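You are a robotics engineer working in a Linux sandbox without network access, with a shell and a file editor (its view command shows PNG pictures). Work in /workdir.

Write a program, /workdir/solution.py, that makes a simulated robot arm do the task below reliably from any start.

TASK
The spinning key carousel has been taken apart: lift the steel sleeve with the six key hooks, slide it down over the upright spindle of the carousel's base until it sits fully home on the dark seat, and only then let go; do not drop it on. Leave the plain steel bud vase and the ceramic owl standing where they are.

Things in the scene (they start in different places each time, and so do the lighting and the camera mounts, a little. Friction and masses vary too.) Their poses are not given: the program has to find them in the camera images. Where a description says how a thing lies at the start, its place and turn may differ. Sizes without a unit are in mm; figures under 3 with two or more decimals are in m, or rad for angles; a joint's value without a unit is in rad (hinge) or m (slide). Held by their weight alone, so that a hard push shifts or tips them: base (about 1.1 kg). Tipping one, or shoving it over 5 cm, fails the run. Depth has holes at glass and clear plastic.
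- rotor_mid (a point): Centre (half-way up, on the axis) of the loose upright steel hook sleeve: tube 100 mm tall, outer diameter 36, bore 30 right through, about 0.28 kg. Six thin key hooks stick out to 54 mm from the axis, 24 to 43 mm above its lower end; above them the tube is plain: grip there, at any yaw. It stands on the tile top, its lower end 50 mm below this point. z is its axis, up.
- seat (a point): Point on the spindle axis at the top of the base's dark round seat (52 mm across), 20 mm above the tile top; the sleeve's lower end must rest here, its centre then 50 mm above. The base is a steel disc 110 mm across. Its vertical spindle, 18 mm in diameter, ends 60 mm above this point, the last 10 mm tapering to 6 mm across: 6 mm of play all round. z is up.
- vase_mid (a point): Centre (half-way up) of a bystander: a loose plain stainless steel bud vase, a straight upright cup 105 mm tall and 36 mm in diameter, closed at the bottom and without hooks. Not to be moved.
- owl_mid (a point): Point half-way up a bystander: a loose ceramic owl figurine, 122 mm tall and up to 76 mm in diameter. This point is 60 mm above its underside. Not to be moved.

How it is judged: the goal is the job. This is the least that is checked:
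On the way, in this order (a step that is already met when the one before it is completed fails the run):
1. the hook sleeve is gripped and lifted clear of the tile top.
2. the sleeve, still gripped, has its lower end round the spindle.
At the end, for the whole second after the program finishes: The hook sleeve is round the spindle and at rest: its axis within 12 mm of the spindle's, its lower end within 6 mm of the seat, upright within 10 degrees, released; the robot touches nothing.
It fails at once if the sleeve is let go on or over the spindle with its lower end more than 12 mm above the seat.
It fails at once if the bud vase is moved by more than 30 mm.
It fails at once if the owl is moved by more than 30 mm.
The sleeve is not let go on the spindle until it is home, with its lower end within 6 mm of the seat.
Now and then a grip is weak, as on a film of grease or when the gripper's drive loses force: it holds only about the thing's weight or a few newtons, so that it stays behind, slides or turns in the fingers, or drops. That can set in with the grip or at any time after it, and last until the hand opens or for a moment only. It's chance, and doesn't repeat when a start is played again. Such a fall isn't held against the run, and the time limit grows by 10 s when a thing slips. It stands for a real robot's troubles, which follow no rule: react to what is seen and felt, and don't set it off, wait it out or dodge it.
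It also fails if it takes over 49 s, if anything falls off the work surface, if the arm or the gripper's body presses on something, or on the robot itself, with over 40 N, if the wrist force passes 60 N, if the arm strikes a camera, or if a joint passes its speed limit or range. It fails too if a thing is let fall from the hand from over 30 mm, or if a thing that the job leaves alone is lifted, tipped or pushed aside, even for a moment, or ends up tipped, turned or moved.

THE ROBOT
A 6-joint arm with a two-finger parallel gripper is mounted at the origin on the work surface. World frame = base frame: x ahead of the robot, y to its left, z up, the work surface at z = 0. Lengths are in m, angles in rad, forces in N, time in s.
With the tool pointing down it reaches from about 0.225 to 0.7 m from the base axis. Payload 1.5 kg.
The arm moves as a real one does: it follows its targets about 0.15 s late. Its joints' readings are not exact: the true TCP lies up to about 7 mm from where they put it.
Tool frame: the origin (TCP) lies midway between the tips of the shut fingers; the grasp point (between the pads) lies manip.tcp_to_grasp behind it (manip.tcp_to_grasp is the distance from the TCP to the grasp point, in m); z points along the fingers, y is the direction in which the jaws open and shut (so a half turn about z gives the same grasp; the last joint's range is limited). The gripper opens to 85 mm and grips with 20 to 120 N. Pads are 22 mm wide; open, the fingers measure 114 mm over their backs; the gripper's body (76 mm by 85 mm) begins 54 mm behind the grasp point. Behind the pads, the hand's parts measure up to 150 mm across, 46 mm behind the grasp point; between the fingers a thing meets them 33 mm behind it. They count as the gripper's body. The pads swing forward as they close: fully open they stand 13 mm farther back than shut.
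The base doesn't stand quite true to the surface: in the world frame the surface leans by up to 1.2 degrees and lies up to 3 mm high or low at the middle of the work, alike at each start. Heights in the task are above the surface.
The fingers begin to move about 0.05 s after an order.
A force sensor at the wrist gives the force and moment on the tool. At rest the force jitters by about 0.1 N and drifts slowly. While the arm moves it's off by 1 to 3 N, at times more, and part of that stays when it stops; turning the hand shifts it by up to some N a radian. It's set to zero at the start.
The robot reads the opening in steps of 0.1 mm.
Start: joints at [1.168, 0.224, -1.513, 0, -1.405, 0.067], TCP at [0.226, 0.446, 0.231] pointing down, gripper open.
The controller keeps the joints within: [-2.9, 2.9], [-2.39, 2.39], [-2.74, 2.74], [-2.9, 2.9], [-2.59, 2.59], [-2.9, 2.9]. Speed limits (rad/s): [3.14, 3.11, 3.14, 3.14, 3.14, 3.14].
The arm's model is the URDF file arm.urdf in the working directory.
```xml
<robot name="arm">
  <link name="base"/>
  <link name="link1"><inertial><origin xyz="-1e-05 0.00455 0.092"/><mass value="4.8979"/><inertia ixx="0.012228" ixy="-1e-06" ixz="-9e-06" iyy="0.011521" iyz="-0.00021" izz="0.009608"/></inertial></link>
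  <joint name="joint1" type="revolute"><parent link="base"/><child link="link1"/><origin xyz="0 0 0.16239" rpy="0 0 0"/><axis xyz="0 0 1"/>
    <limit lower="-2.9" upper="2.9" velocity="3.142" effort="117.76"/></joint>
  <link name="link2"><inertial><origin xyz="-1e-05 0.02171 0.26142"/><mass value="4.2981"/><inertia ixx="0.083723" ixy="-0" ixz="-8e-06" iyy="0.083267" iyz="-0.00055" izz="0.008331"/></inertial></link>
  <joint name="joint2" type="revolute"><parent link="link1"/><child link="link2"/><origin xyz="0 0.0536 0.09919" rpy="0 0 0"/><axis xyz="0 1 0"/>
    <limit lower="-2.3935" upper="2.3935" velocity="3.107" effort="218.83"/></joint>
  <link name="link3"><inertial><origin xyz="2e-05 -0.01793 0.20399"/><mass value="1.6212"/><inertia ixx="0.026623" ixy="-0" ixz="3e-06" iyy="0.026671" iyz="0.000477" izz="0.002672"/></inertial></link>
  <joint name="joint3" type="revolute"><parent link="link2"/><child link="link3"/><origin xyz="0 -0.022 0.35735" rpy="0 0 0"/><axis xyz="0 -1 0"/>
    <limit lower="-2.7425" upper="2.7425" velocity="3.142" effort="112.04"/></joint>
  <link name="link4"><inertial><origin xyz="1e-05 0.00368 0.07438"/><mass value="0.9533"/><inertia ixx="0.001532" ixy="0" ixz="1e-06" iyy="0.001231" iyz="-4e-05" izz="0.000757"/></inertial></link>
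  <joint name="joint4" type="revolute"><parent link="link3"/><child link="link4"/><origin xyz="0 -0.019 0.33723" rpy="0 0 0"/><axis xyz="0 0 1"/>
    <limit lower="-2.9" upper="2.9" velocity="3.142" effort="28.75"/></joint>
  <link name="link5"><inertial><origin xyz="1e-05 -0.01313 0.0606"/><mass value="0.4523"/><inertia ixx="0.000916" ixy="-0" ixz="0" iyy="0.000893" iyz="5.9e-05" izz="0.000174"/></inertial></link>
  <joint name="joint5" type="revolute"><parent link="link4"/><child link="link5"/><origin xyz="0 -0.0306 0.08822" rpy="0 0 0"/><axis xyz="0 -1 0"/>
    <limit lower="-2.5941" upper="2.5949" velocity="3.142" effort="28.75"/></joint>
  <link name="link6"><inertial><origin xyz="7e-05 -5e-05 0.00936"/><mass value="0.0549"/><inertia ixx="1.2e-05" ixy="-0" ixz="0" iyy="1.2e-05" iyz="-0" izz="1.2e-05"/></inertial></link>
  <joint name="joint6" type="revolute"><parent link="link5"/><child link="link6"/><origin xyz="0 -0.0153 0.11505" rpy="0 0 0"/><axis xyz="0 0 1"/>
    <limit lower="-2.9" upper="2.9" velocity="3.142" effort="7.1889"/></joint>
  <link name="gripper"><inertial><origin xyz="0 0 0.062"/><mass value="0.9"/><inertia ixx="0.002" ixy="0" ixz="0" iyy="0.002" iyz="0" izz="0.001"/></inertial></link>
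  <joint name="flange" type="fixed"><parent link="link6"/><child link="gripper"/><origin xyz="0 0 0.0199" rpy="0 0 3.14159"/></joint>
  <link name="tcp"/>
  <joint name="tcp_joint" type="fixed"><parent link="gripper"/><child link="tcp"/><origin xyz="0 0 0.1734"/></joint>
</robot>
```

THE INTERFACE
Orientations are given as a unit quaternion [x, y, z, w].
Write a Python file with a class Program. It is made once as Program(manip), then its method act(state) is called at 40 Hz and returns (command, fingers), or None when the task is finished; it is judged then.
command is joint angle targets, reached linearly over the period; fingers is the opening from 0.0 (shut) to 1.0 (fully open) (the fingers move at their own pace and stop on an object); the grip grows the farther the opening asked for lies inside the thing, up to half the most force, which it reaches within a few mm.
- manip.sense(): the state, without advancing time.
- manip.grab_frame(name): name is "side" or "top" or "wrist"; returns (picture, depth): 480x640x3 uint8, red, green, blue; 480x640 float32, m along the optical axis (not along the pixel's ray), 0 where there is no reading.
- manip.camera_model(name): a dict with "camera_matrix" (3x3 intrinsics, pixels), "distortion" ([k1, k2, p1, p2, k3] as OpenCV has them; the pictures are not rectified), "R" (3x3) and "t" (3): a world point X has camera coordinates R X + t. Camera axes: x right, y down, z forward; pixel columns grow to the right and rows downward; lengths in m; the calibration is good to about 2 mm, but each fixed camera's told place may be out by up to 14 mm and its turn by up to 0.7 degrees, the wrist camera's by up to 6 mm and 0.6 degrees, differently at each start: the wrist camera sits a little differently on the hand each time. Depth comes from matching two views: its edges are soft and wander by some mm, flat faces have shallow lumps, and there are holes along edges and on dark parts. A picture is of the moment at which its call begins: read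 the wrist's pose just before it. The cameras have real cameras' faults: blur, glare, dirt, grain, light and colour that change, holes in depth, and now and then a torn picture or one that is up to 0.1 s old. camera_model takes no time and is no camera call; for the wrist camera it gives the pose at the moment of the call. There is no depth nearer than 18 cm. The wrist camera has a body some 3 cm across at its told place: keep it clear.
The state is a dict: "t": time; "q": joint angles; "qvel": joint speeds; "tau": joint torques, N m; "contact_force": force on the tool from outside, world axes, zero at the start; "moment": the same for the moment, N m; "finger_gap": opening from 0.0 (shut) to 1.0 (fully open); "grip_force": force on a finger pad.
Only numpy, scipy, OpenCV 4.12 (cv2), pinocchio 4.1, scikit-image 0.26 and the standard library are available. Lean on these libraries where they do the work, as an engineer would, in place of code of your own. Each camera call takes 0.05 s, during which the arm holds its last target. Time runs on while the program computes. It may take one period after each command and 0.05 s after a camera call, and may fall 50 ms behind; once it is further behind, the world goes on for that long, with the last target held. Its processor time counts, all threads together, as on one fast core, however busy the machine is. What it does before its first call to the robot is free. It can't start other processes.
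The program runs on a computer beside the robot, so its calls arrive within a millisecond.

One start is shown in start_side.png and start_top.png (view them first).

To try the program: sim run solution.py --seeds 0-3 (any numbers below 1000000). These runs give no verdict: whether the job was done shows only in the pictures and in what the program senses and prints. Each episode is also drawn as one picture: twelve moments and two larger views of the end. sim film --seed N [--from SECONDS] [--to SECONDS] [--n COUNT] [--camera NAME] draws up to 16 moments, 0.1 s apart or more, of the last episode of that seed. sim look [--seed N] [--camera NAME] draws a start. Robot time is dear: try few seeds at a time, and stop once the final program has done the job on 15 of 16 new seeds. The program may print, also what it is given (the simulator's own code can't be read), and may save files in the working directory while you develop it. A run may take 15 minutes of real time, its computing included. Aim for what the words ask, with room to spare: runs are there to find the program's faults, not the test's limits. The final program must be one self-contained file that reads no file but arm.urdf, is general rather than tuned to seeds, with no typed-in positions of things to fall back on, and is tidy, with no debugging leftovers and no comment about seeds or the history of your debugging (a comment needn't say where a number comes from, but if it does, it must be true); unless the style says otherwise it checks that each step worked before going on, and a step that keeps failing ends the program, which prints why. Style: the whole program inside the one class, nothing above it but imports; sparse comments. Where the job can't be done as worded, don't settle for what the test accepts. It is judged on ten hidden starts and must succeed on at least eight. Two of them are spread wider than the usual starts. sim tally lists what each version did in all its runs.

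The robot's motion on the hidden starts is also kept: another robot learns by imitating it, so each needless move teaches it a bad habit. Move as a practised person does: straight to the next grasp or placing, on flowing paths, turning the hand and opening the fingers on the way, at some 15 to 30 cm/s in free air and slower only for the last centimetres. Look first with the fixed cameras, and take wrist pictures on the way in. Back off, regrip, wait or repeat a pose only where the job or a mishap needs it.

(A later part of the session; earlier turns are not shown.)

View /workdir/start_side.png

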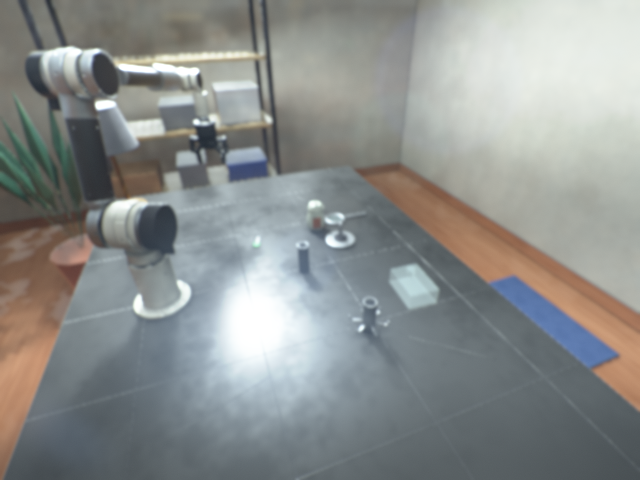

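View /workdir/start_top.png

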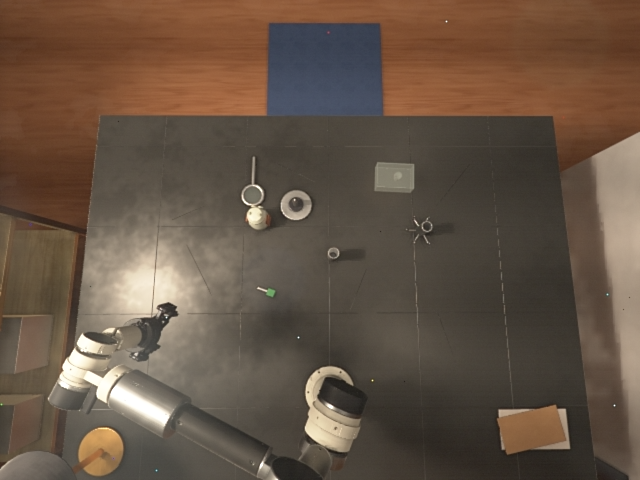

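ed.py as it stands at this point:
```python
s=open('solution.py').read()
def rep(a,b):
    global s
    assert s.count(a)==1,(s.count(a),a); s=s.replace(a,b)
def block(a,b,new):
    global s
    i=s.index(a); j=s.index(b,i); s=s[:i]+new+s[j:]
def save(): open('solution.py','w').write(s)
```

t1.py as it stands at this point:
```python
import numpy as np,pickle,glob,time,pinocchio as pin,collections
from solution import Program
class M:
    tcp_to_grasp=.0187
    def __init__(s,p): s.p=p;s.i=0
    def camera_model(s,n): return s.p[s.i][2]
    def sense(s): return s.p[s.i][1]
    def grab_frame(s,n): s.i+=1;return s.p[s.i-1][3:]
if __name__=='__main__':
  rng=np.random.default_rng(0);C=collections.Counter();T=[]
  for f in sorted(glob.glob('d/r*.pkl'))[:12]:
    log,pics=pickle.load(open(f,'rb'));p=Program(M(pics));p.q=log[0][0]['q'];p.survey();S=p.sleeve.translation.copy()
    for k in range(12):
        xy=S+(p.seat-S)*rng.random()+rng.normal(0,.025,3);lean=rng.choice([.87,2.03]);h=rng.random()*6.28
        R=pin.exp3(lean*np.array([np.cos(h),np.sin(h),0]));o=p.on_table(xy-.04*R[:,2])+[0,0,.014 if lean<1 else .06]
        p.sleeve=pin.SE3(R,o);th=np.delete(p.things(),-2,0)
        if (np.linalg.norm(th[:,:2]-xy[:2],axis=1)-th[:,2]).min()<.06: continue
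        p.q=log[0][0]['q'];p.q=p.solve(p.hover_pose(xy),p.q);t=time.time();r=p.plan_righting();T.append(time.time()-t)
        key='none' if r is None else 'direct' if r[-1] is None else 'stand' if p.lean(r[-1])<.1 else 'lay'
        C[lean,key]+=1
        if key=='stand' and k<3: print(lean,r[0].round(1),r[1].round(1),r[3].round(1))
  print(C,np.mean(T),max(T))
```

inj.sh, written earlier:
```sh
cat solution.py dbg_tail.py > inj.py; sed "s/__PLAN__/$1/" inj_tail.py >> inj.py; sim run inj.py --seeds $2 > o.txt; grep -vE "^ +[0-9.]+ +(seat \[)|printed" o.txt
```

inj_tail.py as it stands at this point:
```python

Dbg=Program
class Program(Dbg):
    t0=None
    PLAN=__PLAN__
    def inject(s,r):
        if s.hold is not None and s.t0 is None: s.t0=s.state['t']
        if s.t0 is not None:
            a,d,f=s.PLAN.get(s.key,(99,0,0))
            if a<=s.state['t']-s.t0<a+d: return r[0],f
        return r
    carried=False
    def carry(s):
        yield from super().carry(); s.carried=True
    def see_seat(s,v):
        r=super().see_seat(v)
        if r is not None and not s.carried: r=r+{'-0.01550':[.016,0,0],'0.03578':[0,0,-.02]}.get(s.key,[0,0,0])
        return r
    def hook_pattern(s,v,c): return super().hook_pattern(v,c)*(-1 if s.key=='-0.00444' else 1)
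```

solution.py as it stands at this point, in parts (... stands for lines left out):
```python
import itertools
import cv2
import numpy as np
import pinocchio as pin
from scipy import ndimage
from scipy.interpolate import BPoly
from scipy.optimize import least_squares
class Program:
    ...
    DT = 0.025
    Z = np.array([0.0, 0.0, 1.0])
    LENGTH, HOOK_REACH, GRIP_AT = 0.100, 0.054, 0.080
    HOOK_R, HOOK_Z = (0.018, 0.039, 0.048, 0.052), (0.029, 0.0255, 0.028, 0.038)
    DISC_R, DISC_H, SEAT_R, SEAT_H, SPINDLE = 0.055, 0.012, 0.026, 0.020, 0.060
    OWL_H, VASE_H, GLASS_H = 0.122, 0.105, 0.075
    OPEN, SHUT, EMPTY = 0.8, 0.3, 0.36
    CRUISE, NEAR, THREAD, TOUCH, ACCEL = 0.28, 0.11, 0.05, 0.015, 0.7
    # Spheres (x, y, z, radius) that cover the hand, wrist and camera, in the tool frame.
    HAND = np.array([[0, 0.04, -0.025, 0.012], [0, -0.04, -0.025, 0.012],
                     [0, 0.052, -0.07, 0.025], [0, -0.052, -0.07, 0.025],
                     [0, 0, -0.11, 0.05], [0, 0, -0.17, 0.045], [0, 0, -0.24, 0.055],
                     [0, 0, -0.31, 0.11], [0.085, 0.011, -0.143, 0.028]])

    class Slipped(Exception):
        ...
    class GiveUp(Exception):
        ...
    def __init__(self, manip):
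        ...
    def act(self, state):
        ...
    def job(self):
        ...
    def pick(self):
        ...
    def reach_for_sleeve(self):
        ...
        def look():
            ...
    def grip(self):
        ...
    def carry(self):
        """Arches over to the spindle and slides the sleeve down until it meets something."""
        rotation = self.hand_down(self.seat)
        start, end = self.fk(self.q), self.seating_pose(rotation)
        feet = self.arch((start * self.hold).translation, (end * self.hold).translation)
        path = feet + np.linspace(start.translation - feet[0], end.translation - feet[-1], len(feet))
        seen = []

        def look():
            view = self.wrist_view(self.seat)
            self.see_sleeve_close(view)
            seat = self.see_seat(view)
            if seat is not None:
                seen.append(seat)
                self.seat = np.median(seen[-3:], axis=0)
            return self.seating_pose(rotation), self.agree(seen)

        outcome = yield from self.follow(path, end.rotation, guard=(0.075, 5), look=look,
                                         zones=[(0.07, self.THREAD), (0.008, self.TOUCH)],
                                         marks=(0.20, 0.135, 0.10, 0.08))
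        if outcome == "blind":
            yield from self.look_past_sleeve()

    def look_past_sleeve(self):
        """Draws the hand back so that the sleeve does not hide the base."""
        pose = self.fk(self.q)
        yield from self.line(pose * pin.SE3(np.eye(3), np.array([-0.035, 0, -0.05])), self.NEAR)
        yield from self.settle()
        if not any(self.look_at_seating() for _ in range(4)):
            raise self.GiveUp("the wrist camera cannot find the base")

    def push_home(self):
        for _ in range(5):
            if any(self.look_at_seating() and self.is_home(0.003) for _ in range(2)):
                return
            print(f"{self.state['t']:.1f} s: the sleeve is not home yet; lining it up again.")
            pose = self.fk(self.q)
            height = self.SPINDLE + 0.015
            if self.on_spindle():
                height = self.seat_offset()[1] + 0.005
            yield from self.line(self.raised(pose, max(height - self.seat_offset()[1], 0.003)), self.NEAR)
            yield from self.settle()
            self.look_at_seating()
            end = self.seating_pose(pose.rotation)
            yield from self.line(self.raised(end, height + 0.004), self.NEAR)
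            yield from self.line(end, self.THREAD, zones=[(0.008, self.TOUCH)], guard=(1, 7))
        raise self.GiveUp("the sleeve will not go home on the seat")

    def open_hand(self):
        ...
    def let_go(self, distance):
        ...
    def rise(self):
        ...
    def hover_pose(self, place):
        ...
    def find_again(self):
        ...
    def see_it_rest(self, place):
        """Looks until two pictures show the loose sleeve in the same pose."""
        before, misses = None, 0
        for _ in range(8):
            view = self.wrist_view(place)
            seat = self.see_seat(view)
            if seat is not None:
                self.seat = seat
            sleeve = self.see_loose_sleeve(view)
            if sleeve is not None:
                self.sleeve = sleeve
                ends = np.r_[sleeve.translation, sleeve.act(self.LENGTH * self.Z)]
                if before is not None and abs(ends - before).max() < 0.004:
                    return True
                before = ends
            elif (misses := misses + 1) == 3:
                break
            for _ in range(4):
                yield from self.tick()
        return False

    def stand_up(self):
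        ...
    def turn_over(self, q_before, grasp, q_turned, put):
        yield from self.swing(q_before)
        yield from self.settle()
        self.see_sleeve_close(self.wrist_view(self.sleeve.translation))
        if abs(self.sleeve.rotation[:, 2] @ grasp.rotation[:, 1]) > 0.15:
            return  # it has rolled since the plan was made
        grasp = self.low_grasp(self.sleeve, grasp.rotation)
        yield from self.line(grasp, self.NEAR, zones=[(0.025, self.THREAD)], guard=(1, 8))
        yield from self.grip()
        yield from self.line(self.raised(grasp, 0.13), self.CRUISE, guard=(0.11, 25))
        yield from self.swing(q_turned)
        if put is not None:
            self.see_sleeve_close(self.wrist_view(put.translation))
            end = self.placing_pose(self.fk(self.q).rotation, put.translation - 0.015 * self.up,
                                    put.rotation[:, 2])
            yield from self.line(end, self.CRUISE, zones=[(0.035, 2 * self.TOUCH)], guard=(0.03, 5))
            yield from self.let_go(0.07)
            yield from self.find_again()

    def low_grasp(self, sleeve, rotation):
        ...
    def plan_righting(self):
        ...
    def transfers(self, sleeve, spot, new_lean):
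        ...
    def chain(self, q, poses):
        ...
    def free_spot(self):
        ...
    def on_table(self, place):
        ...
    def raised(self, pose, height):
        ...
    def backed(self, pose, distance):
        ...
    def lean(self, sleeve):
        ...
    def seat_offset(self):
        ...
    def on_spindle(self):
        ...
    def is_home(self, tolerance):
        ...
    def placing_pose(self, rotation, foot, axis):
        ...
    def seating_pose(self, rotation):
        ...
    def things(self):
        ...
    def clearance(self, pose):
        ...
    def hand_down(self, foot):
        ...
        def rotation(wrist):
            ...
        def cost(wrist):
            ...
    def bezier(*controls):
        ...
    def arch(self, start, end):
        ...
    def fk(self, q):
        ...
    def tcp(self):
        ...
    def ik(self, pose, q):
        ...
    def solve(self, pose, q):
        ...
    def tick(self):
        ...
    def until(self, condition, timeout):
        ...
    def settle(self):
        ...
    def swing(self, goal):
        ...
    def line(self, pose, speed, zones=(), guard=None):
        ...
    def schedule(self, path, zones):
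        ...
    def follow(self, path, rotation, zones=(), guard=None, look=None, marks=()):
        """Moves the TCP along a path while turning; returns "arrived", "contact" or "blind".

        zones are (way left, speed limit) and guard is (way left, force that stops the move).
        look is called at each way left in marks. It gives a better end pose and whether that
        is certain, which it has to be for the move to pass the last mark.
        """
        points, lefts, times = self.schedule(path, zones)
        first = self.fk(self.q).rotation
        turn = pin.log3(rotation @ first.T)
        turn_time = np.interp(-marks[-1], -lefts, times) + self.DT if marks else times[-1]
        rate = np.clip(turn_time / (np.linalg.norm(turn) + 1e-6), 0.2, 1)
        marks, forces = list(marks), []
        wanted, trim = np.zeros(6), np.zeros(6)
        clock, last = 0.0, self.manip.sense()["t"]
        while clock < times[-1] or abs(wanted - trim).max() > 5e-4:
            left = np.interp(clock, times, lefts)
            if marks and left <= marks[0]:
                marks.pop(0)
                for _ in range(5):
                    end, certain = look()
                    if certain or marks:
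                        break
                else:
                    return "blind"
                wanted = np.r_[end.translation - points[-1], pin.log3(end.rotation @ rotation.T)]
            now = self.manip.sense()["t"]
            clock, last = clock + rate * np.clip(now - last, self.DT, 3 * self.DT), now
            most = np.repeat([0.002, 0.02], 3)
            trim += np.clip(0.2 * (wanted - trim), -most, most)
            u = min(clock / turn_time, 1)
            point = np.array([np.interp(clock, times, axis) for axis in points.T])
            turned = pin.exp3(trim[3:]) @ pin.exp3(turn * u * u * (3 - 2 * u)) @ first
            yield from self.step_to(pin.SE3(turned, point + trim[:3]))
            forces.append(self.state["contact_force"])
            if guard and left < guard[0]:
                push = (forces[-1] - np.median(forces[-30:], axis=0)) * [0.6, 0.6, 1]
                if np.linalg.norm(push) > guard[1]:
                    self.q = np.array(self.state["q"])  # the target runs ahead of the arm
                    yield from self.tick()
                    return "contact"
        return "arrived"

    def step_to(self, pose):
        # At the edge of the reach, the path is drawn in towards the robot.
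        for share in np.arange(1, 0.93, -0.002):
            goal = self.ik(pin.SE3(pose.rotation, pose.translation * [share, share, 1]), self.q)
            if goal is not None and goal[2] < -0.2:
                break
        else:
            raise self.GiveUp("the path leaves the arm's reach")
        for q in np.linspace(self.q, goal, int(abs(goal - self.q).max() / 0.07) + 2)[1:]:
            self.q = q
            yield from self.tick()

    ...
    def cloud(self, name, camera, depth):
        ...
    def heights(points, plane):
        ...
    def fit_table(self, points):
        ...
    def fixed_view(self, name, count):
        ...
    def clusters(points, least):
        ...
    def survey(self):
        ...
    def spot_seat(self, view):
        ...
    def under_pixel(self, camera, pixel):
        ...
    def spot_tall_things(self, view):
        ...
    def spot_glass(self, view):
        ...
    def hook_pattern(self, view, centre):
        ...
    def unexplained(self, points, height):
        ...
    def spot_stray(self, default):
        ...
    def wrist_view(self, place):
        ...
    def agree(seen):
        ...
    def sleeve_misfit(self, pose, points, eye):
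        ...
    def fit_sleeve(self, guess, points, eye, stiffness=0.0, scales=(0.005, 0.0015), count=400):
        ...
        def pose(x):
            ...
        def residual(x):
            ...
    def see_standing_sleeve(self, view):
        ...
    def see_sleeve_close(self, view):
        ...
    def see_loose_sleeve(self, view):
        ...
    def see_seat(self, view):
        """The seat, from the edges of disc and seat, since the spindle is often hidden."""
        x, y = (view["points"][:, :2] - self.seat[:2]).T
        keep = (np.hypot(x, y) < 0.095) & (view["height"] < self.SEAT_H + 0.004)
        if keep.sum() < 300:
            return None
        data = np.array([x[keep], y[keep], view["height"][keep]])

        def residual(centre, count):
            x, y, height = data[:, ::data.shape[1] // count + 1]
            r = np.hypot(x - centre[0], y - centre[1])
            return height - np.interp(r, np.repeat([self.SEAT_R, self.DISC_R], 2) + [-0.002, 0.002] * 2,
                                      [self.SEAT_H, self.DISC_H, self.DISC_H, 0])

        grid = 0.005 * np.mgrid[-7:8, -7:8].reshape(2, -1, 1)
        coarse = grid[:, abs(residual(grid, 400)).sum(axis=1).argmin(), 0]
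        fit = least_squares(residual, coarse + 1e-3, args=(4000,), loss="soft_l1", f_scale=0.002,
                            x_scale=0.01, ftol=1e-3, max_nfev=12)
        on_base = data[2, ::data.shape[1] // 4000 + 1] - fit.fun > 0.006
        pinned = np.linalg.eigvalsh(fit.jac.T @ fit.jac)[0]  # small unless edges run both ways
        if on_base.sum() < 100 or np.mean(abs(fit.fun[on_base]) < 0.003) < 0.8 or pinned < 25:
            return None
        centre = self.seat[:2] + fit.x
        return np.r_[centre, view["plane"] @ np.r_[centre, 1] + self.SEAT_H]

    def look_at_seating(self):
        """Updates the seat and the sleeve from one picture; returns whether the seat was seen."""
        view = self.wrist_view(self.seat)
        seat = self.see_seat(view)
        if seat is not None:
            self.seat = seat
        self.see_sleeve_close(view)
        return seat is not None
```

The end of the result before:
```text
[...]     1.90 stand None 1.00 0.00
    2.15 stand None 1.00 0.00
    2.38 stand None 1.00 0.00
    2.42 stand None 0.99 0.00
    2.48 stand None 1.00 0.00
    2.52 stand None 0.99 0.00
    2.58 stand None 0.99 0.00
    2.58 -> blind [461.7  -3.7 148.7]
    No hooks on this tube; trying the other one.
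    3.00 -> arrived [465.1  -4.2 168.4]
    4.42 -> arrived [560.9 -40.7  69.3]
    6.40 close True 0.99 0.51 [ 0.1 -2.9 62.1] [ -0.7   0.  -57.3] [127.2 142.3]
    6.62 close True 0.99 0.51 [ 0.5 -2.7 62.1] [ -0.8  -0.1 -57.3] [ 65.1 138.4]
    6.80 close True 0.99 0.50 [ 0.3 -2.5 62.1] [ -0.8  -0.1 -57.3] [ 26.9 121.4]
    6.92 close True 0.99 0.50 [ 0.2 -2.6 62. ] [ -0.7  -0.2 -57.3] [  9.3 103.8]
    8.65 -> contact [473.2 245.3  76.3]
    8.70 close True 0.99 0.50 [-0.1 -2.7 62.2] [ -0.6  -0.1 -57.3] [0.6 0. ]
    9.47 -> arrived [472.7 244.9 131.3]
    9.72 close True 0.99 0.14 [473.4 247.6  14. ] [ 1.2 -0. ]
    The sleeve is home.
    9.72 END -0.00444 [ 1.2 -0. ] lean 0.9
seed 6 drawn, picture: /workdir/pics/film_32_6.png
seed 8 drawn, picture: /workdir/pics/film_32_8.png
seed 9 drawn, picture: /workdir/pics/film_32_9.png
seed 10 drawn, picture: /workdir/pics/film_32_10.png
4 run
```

```bash
cd /workdir; cat > e4.py <<'E'
from ed import *
rep('''                    self.q = np.array(self.state["q"])  # the target runs ahead of the arm
                    yield from self.tick()
''','''                    yield from self.halt()
''')
rep('''    def step_to(self, pose):''','''    def halt(self):
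        """Stops where the arm is; at speed, a briefly mirrored target cancels the arm's lag."""
        here = np.array(self.state["q"])
        lead = np.linalg.norm(self.fk(self.q).translation - self.fk(here).translation)
        for q in ([2 * here - self.q] * 2 if lead > 0.004 else []) + [here]:
            self.q = q
            yield from self.tick()

    def step_to(self, pose):''')
rep("if any(self.look_at_seating() and self.is_home(0.003) for _ in range(2)):\n                return","for _ in range(2):\n                self.look_at_seating()\n                if self.is_home(0.003):\n                    return")
rep("if not any(self.look_at_seating() for _ in range(4)):","if not any(self.update_seat(self.wrist_view(self.seat)) for _ in range(4)):")
rep('''            seat = self.see_seat(view)
            if seat is not None:
                self.seat = seat
            sleeve =''','''            self.update_seat(view)
            sleeve =''')
import ed
ed.s=ed.s[:ed.s.index("    def look_at_seating")]+'''    def update_seat(self, view):
        seat = self.see_seat(view)
        if seat is not None:
            self.seat = seat
        return seat is not None

    def look_at_seating(self):
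        """Updates the seat and the sleeve from one picture; returns whether the sleeve was seen."""
        view = self.wrist_view(self.seat)
        self.update_seat(view)
        return self.see_sleeve_close(view)
'''
save()
E
python3 e4.py
sed -i "s/'0.03578':\[0,0,-.02\]/'0.02198':[0,0,-.02]/" inj_tail.py
sh inj.sh "{}" 5 | grep -vE "stand \[|close T"
cat solution.py > sv.py; cat >> sv.py <<'E'
import pickle
B=Program
class Program(B):
    def hook_pattern(s,v,c):
        r=super().hook_pattern(v,c); s.h.append(round(float(r),3)); s.v=v; return r
    def job(s):
        s.h=[]; s.survey(); print(s.h,(s.sleeve.translation[:2]*1e3).astype(int),(s.seat[:2]*1e3).astype(int),(s.obstacles*1e3).astype(int).tolist())
        im=s.v['pictures'][0][...,::-1].copy();c=s.v['camera']
        for p,k in ((s.sleeve.translation+[0,0,.03],(0,255,0)),(s.seat,(0,0,255))):
            u=c['camera_matrix']@(c['R']@p+c['t']);cv2.circle(im,(int(u[0]/u[2]),int(u[1]/u[2])),22,k,1)
        cv2.imwrite('d/s%.5f.png'%c['t'][0],im[120:330,170:490]); return; yield
E
sim run sv.py --seeds 100-119 | grep -vE "peaks|printed|^seed.*ran"
python3 -c "
import cv2,glob,numpy as np
I=[cv2.imread(f) for f in glob.glob('d/s*.png')];cv2.imwrite('pics/sv.png',np.vstack([np.hstack(I[i:i+4]) for i in range(0,len(I)//4*4,4)]))"
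```

View /workdir/pics/sv.png

```text
seed 5: ran (8.42 s)
  peaks (forces smoothed over 0.04 s; joint_speed as a share of its limit): {'wrist_N': 51.86, 'joint_speed': 0.23}
    0.15 survey [426.3 308.2 -14.8] [ 407.7 -153.4   12.7] [[458, -2, 20, 105], [643, 51, 38, 122], [702, 208, 30, 30], [744, -307, 84, 75]]
    2.10 -> arrived [431.3 303.9  61. ]
    6.03 -> contact [ 415.6 -159.7   81.1]
    6.85 -> arrived [ 413.9 -159.6  135.8]
    The sleeve is home.
    7.12 END 0.02198 [1.2 0.2] lean 0.7
seed 5 drawn, picture: /workdir/pics/film_33_5.png
1 run
    [0.014, 0.171] [615 123] [ 517 -319] [[482, -2, 20, 105], [643, -47, 38, 122], [678, 230, 29, 29], [732, -307, 86, 75]]
    [0.023, 0.199] [684  68] [ 471 -290] [[483, 253, 20, 105], [446, -5, 38, 122], [669, 227, 28, 28], [695, -264, 87, 75]]
    [0.016, 0.173] [642  60] [436 269] [[435, -15, 20, 105], [559, -231, 38, 122], [640, 234, 31, 31], [744, -255, 83, 75]]
    [0.184, 0.027] [470 143] [571 -90] [[674, 4, 20, 105], [472, -180, 38, 122], [636, 310, 29, 29], [696, -206, 82, 75]]
    [0.2, 0.02] [ 502 -199] [383 158] [[630, 27, 20, 105], [438, 31, 38, 122], [623, 253, 29, 29], [687, -220, 83, 75]]
    [0.162, 0.025] [519  40] [ 421 -296] [[676, 22, 20, 105], [532, 214, 38, 122], [708, 281, 29, 29], [706, -220, 84, 75]]
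    [0.174, 0.021] [ 634 -185] [636 146] [[646, -41, 20, 105], [514, -92, 38, 122], [666, 279, 29, 29], [742, -300, 84, 75]]
    [0.014, 0.238] [595 -33] [ 374 -245] [[477, 157, 20, 105], [675, 46, 38, 122], [669, 214, 29, 29], [734, -221, 82, 75]]
    [0.116, 0.018] [583 302] [505 -81] [[615, 2, 20, 105], [485, -304, 38, 122], [686, 279, 30, 30], [693, -241, 84, 75]]
    [0.134, 0.038] [450 110] [601 109] [[480, -311, 20, 105], [617, -4, 38, 122], [628, 272, 29, 29], [732, -245, 86, 75]]
    [0.014, 0.131] [437 235] [692 -55] [[415, -228, 20, 105], [484, 38, 38, 122], [659, 311, 29, 29], [685, -233, 83, 75]]
    [0.161, 0.012] [ 387 -352] [629  22] [[520, 156, 20, 105], [423, -73, 38, 122], [632, 229, 28, 28], [747, -305, 86, 75]]
    [0.015, 0.179] [585 -60] [388 341] [[454, 53, 20, 105], [558, -213, 38, 122], [641, 319, 30, 30], [737, -227, 81, 75]]
    [0.137, 0.017] [ 615 -149] [432  34] [[639, -10, 20, 105], [514, 264, 38, 122], [651, 305, 30, 30], [741, -240, 87, 75]]
    [0.216, 0.032] [440 -10] [457 192] [[670, -85, 20, 105], [452, -274, 38, 122], [600, 243, 30, 30], [744, -309, 88, 75]]
    [0.018, 0.12] [595 -27] [380 225] [[474, -259, 20, 105], [450, 29, 38, 122], [666, 341, 29, 29], [740, -258, 84, 75]]
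    [0.004, 0.023] [554 309] [575 -45] [[404, 96, 20, 105], [532, -210, 38, 122], [645, 296, 29, 29], [691, -246, 85, 75]]
    [0.019, 0.267] [605 183] [ 526 -120] [[453, -14, 20, 105], [657, -11, 38, 122], [696, 243, 31, 31], [681, -242, 86, 75]]
    [0.121, 0.018] [ 503 -138] [544  79] [[632, 0, 20, 105], [470, 169, 38, 122], [614, 278, 30, 30], [731, -211, 85, 75]]
    [0.011, 0.191] [ 502 -189] [539 142] [[489, 15, 20, 105], [684, 66, 38, 122], [678, 244, 30, 30], [669, -220, 78, 75]]
20 run
```

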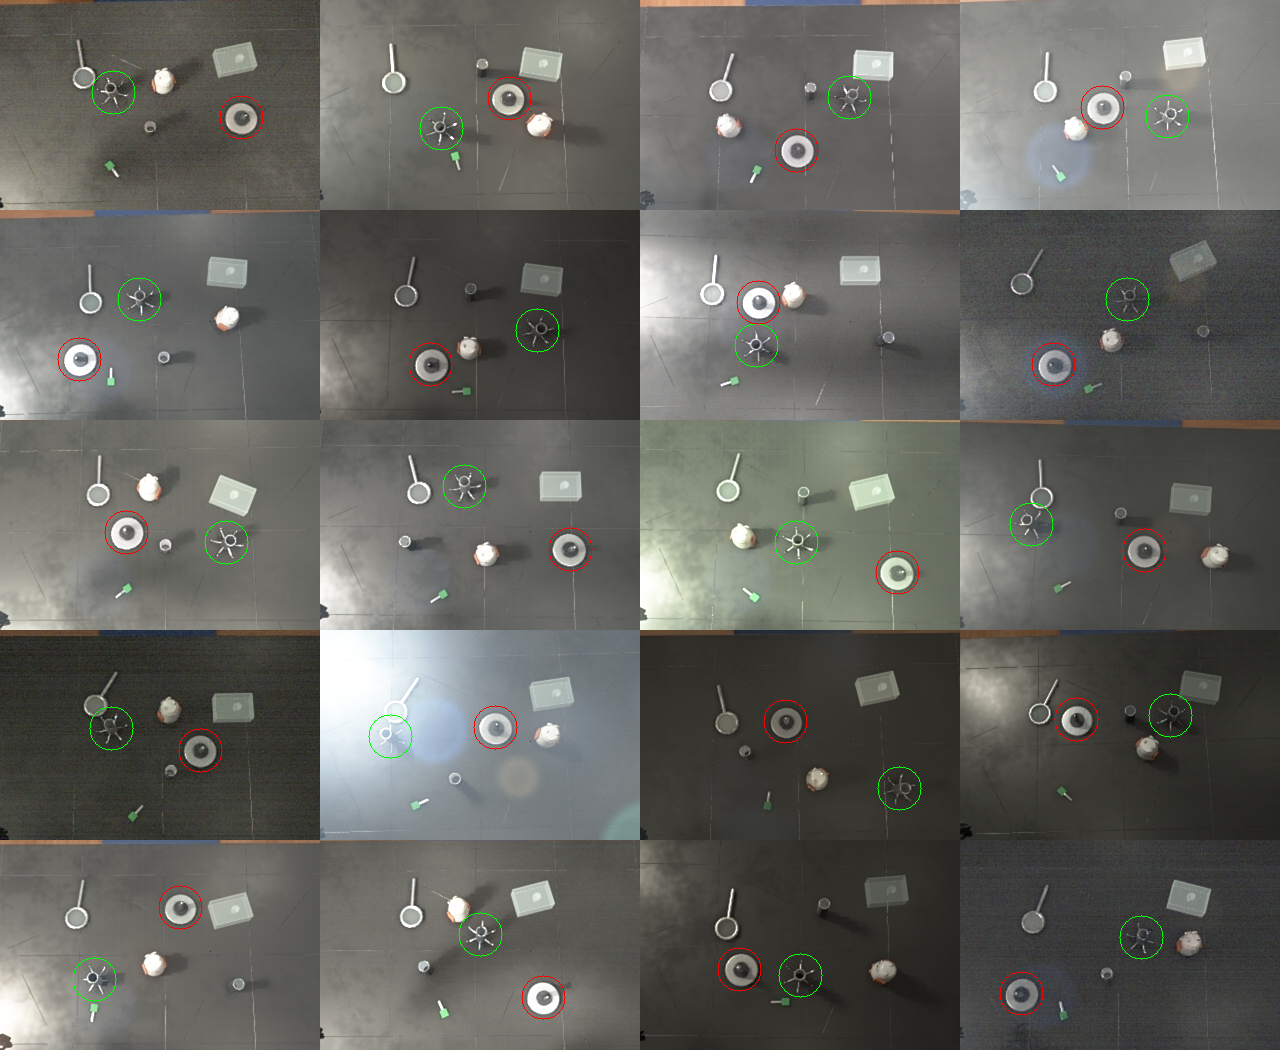

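```bash
cd /workdir; cat > e5.py <<'E'
from ed import *
rep('''                    yield from self.halt()
''','''                    self.q = np.array(self.state["q"])  # the target runs ahead of the arm
                    yield from self.tick()
''')
block("    def halt(self):","    def step_to","")
rep("CRUISE, NEAR, THREAD, TOUCH, ACCEL = 0.28, 0.11, 0.05, 0.015, 0.7\n","""CRUISE, NEAR, THREAD, TOUCH, ACCEL = 0.28, 0.11, 0.05, 0.033, 0.7
    # (Way left, speed) down the spindle: a sleeve that slid in the fingers meets the seat early.
    SEATING = ((0.07, THREAD), (0.035, TOUCH), (0.007, 0.016))
""")
rep('''guard=(0.075, 5), look=look,
                                         zones=[(0.07, self.THREAD), (0.008, self.TOUCH)],
                                         marks''','''zones=self.SEATING, guard=(0.075, 5),
                                         look=look, marks''')
rep("zones=[(0.008, self.TOUCH)]","zones=self.SEATING")
rep("2 * self.TOUCH","self.TOUCH")
save()
E
python3 e5.py; cat solution.py dbg_tail.py > dbg.py;  sim run dbg.py --seeds 103,106,109,110,111,116 > o.txt; grep -vE "^ +[0-9.]+ +(seat \[|stand \[|close True|-> arrived|survey)|drawn|printed" o.txt
```

```text
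seed 103: ran (8.95 s)
  peaks (forces smoothed over 0.04 s; joint_speed as a share of its limit): {'wrist_N': 12.43, 'joint_speed': 0.22}
    6.58 -> contact [ 570.6 -113.8   86.4]
    The sleeve is home.
    7.65 END 0.03630 [ 1.5 -0.3] lean 1.2
seed 106: ran (10.85 s)
  peaks (forces smoothed over 0.04 s; joint_speed as a share of its limit): {'wrist_N': 11.04, 'joint_speed': 0.23}
    8.47 -> contact [638.3 152.9  85.4]
    The sleeve is home.
    9.55 END 0.03422 [ 1.3 -0.2] lean 0.6
seed 109: ran (8.65 s)
  peaks (forces smoothed over 0.04 s; joint_speed as a share of its limit): {'wrist_N': 14.99, 'joint_speed': 0.4}
    6.28 -> contact [614.5 124.7  82.8]
    The sleeve is home.
    7.35 END -0.02592 [1.7 0.2] lean 1.0
seed 110: ran (9.25 s, 0.05 s of it while the program computed)
  peaks (forces smoothed over 0.04 s; joint_speed as a share of its limit): {'wrist_N': 12.73, 'joint_speed': 0.33}
    6.88 -> contact [714.9 -61.7  89. ]
    The sleeve is home.
    7.95 END 0.03623 [ 1.8 -0.2] lean 1.4
seed 111: ran (11.07 s, 0.05 s of it while the program computed)
  peaks (forces smoothed over 0.04 s; joint_speed as a share of its limit): {'wrist_N': 13.63, 'joint_speed': 0.28}
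    8.70 -> contact [632.2  36.2  84.4]
    The sleeve is home.
    9.78 END 0.00924 [1.3 0. ] lean 1.2
seed 116: ran (9.2 s)
  peaks (forces smoothed over 0.04 s; joint_speed as a share of its limit): {'wrist_N': 13.84, 'joint_speed': 0.18}
    6.83 -> contact [590.  -64.6  85.3]
    The sleeve is home.
    7.90 END 0.04584 [ 1.6 -0.4] lean 1.6
6 run
```

```bash
cd /workdir; cat > e6.py <<'E'
from ed import *
rep("coarse + 1e-3","coarse")
rep('''len(feet))
        seen = []
''','''len(feet))
        lifted = np.linalg.norm(np.diff(path, axis=0), axis=1).sum() - 0.09
        marks = ([lifted] if lifted > 0.24 else []) + [0.20, 0.135, 0.10, 0.08]
        seen = []
''')
rep("marks=(0.20, 0.135, 0.10, 0.08)","marks=marks")
save()
E
python3 e6.py; sim run solution.py --seeds 200-207 | grep -v printed
cat > t2.py <<'E'
from t1 import *
np.set_printoptions(linewidth=200)
for k in ('0.03422','-0.02592','0.03623'):
    log,_=pickle.load(open(f'd/r{k}.pkl','rb'));p=Program(None);t=np.array([l[0]['t'] for l in log]);X=np.array([p.fk(l[0]['q']).translation for l in log])
    print((np.linalg.norm(np.diff(X[::6],axis=0),axis=1)/np.diff(t[::6])*100).astype(int),np.array([l[0]['q'][5] for l in log[::25]]).round(1))
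E
python3 t2.py
```

```text
seed 200: ran (9.85 s)
  peaks (forces smoothed over 0.04 s; joint_speed as a share of its limit): {'wrist_N': 10.69, 'joint_speed': 0.21}
    The sleeve is home.
seed 201: ran (9.27 s)
  peaks (forces smoothed over 0.04 s; joint_speed as a share of its limit): {'wrist_N': 12.92, 'joint_speed': 0.22}
    The sleeve is home.
seed 202: ran (9.32 s)
  peaks (forces smoothed over 0.04 s; joint_speed as a share of its limit): {'wrist_N': 14.62, 'joint_speed': 0.18}
    The sleeve is home.
seed 203: ran (10.8 s)
  peaks (forces smoothed over 0.04 s; joint_speed as a share of its limit): {'wrist_N': 10.31, 'joint_speed': 0.24}
    The sleeve is home.
seed 204: ran (9.97 s)
  peaks (forces smoothed over 0.04 s; joint_speed as a share of its limit): {'wrist_N': 14.03, 'joint_speed': 0.23}
    The sleeve is home.
seed 205: ran (11.25 s)
  peaks (forces smoothed over 0.04 s; joint_speed as a share of its limit): {'wrist_N': 13.94, 'joint_speed': 0.23}
    The sleeve is home.
seed 206: ran (8.85 s)
  peaks (forces smoothed over 0.04 s; joint_speed as a share of its limit): {'wrist_N': 12.9, 'joint_speed': 0.21}
    The sleeve is home.
seed 207: ran (9.72 s, 0.05 s of it while the program computed)
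  peaks (forces smoothed over 0.04 s; joint_speed as a share of its limit): {'wrist_N': 12.27, 'joint_speed': 0.33}
    The sleeve is home.
seed 200 drawn, picture: /workdir/pics/film_67_200.png
seed 201 drawn, picture: /workdir/pics/film_67_201.png
seed 202 drawn, picture: /workdir/pics/film_67_202.png
seed 203 drawn, picture: /workdir/pics/film_67_203.png
seed 204 drawn, picture: /workdir/pics/film_67_204.png
seed 205 drawn, picture: /workdir/pics/film_67_205.png
seed 206 drawn, picture: /workdir/pics/film_67_206.png
seed 207 drawn, picture: /workdir/pics/film_67_207.png
8 run
[ 0  5 16 24 27 27 27 27 27 27 27 27 27 27 28 28 26 26 25 20 16 13 11  9  1  0  0  5 21 25 19 10 18 26 28 28 27 26 27 16 12  6  5  5  5  4  3  3  3  3  3  2  1  0  0  1 15 17  8] [0.1 0.  0.  0.1 0.2 0.2 0.2 0.1 0.1 0.2 0.3 0.3 0.3 0.3 0.3]
[ 0  5 16 24 27 27 27 27 25 27 25 20 19 12 12  8  1  0  0  8 21 26 26 25 24 14  9  6  5  5  5  4  3  3  3  3  3  2  0  0  0  9 19 11  2] [0.1 0.1 0.2 0.2 0.2 0.3 0.6 0.7 0.7 0.7 0.7]
[ 0  5 16 24 27 27 26 32 26 22 16 12 11  5  0  0  1 13 22 20 24 28 27 27 28 28 26 27 20 11  8  5  5  5  4  3  3  3  3  3  2  1  0  0  1 14 16  8] [0.1 0.1 0.2 0.1 0.1 0.2 0.2 0.2 0.2 0.2 0.2 0.2]
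```

```bash
cd /workdir; sim run solution.py --seeds 208-215 | grep -vE "printed|drawn"
python3 -c "
import cv2,glob,numpy as np
I=[cv2.resize(cv2.imread(glob.glob(f'pics/film_*_{s}.png')[0])[675:],None,fx=.42,fy=.42,interpolation=cv2.INTER_AREA) for s in range(200,216)];cv2.imwrite('pics/ends.png',np.vstack([np.hstack(I[i:i+4]) for i in range(0,16,4)]))"; sim tally | tail -30
```

View /workdir/pics/ends.png

```text
seed 208: ran (11.18 s, 0.08 s of it while the program computed)
  peaks (forces smoothed over 0.04 s; joint_speed as a share of its limit): {'wrist_N': 7.7, 'joint_speed': 0.26}
    The sleeve is home.
seed 209: ran (9.87 s)
  peaks (forces smoothed over 0.04 s; joint_speed as a share of its limit): {'wrist_N': 15.03, 'joint_speed': 0.25}
    The sleeve is home.
seed 210: ran (10.32 s)
  peaks (forces smoothed over 0.04 s; joint_speed as a share of its limit): {'wrist_N': 10.19, 'joint_speed': 0.22}
    The sleeve is home.
seed 211: ran (9.57 s)
  peaks (forces smoothed over 0.04 s; joint_speed as a share of its limit): {'wrist_N': 14.98, 'joint_speed': 0.3}
    The sleeve is home.
seed 212: ran (10.02 s)
  peaks (forces smoothed over 0.04 s; joint_speed as a share of its limit): {'wrist_N': 14.34, 'joint_speed': 0.21}
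    The sleeve is home.
seed 213: ran (10.02 s)
  peaks (forces smoothed over 0.04 s; joint_speed as a share of its limit): {'wrist_N': 11.84, 'joint_speed': 0.25}
    The sleeve is home.
seed 214: ran (9.42 s)
  peaks (forces smoothed over 0.04 s; joint_speed as a share of its limit): {'wrist_N': 11.65, 'joint_speed': 0.29}
    The sleeve is home.
seed 215: ran (9.64 s, 0.09 s of it while the program computed)
  peaks (forces smoothed over 0.04 s; joint_speed as a share of its limit): {'wrist_N': 8.5, 'joint_speed': 0.19}
    The sleeve is home.
8 run
version 1, cap.py: 6 runs, on seeds 0-5; peak wrist force 0 N, highest fall 0 mm, largest shift of a thing to be left alone 0 mm
version 2, proto.py: 2 runs, on seeds 0-1; peak wrist force 28 N, highest fall 0 mm, largest shift of a thing to be left alone 0 mm
version 3, dbg.py: 12 runs, on seeds 0-11; peak wrist force 15 N, highest fall 0 mm, largest shift of a thing to be left alone 0 mm
version 4, inj.py: 4 runs, on seeds 0-3; peak wrist force 28 N, highest fall 91 mm, largest shift of a thing to be left alone 0 mm
version 5, inj.py: 4 runs, on seeds 3,5-7; peak wrist force 16 N, highest fall 98 mm, largest shift of a thing to be left alone 9 mm
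version 6, inj.py: 4 runs, on seeds 6,8-10; peak wrist force 43 N, highest fall 86 mm, largest shift of a thing to be left alone 0 mm
version 7, inj.py: 1 runs, on seeds 5; peak wrist force 52 N, highest fall 0 mm, largest shift of a thing to be left alone 0 mm
version 8, sv.py: 20 runs, on seeds 100-119; peak wrist force 0 N, highest fall 0 mm, largest shift of a thing to be left alone 0 mm
version 9, dbg.py: 6 runs, on seeds 103,106,109-111,116; peak wrist force 15 N, highest fall 0 mm, largest shift of a thing to be left alone 0 mm
version 10, solution.py as it stands: 16 runs, on seeds 200-215; peak wrist force 15 N, highest fall 0 mm, largest shift of a thing to be left alone 0 mm
```

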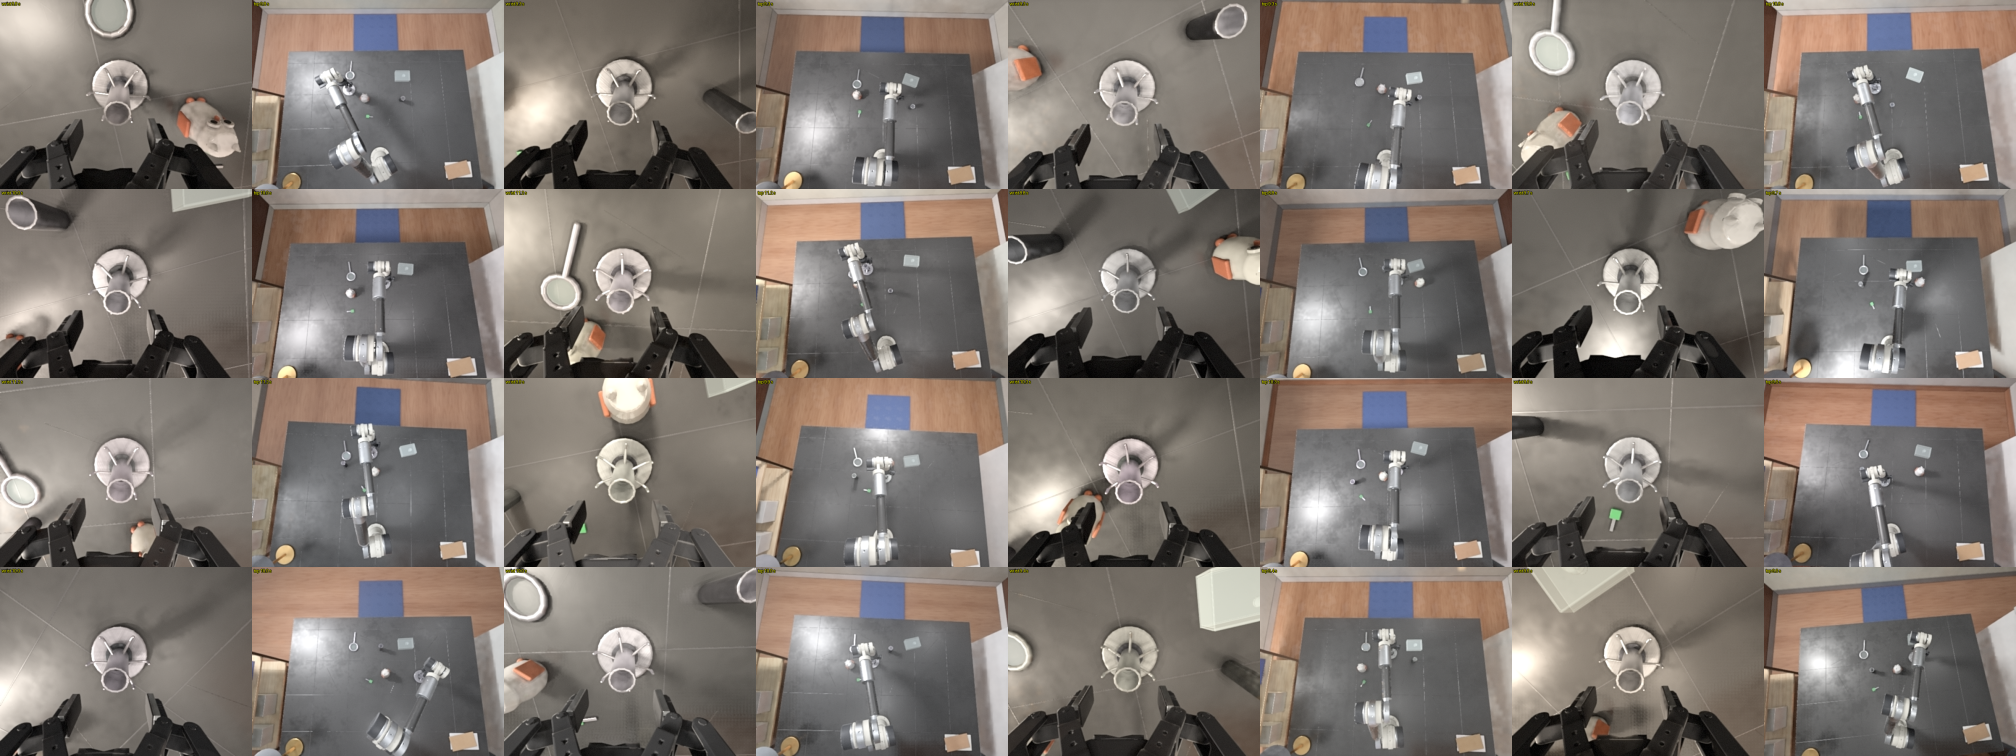

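View /workdir/pics/part_1_5.png

```bash
cd /workdir; grep -nE "seed|pickle|imwrite|open\(" solution.py; grep -nE "^[a-zA-Z]" solution.py; wc -l solution.py
```

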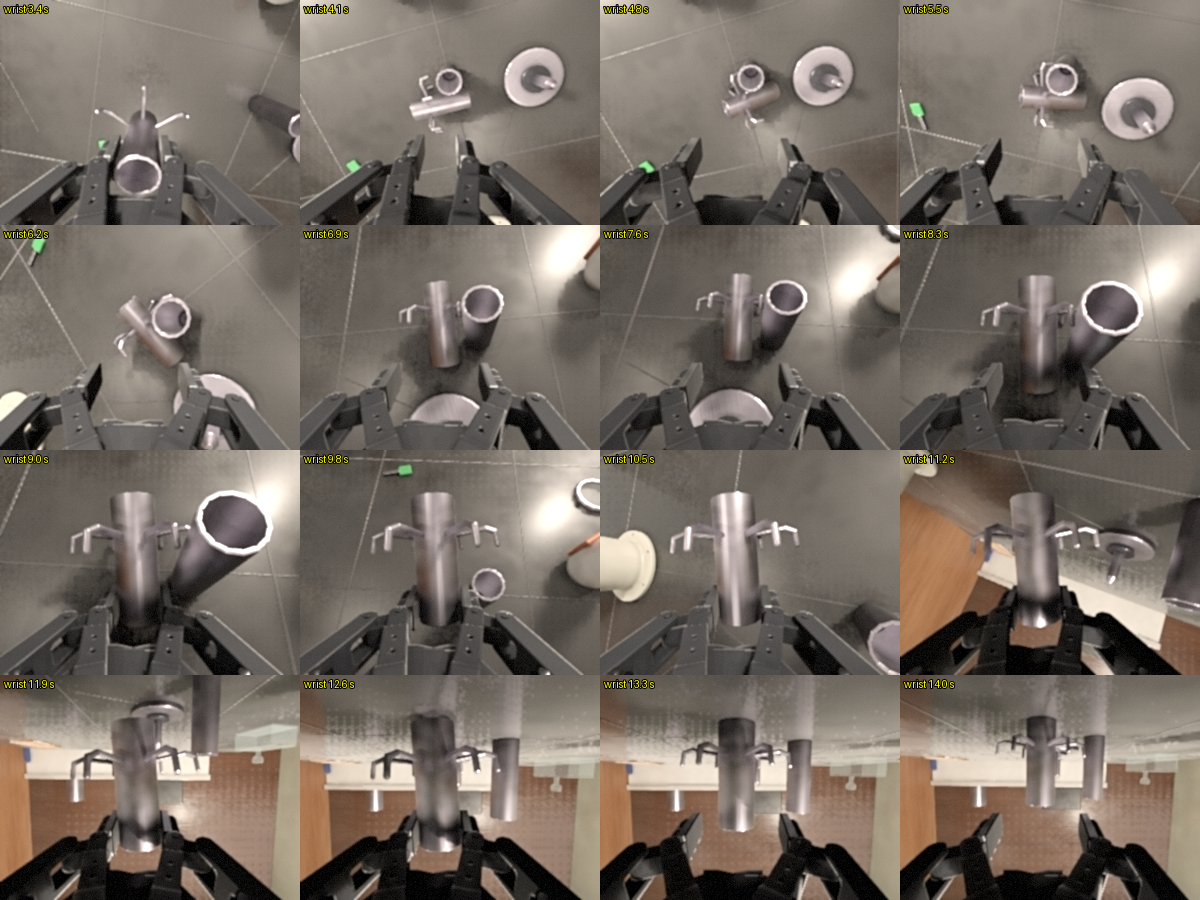

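```text
1:import itertools
3:import cv2
4:import numpy as np
5:import pinocchio as pin
6:from scipy import ndimage
7:from scipy.interpolate import BPoly
8:from scipy.optimize import least_squares
11:class Program:
840 solution.py
```

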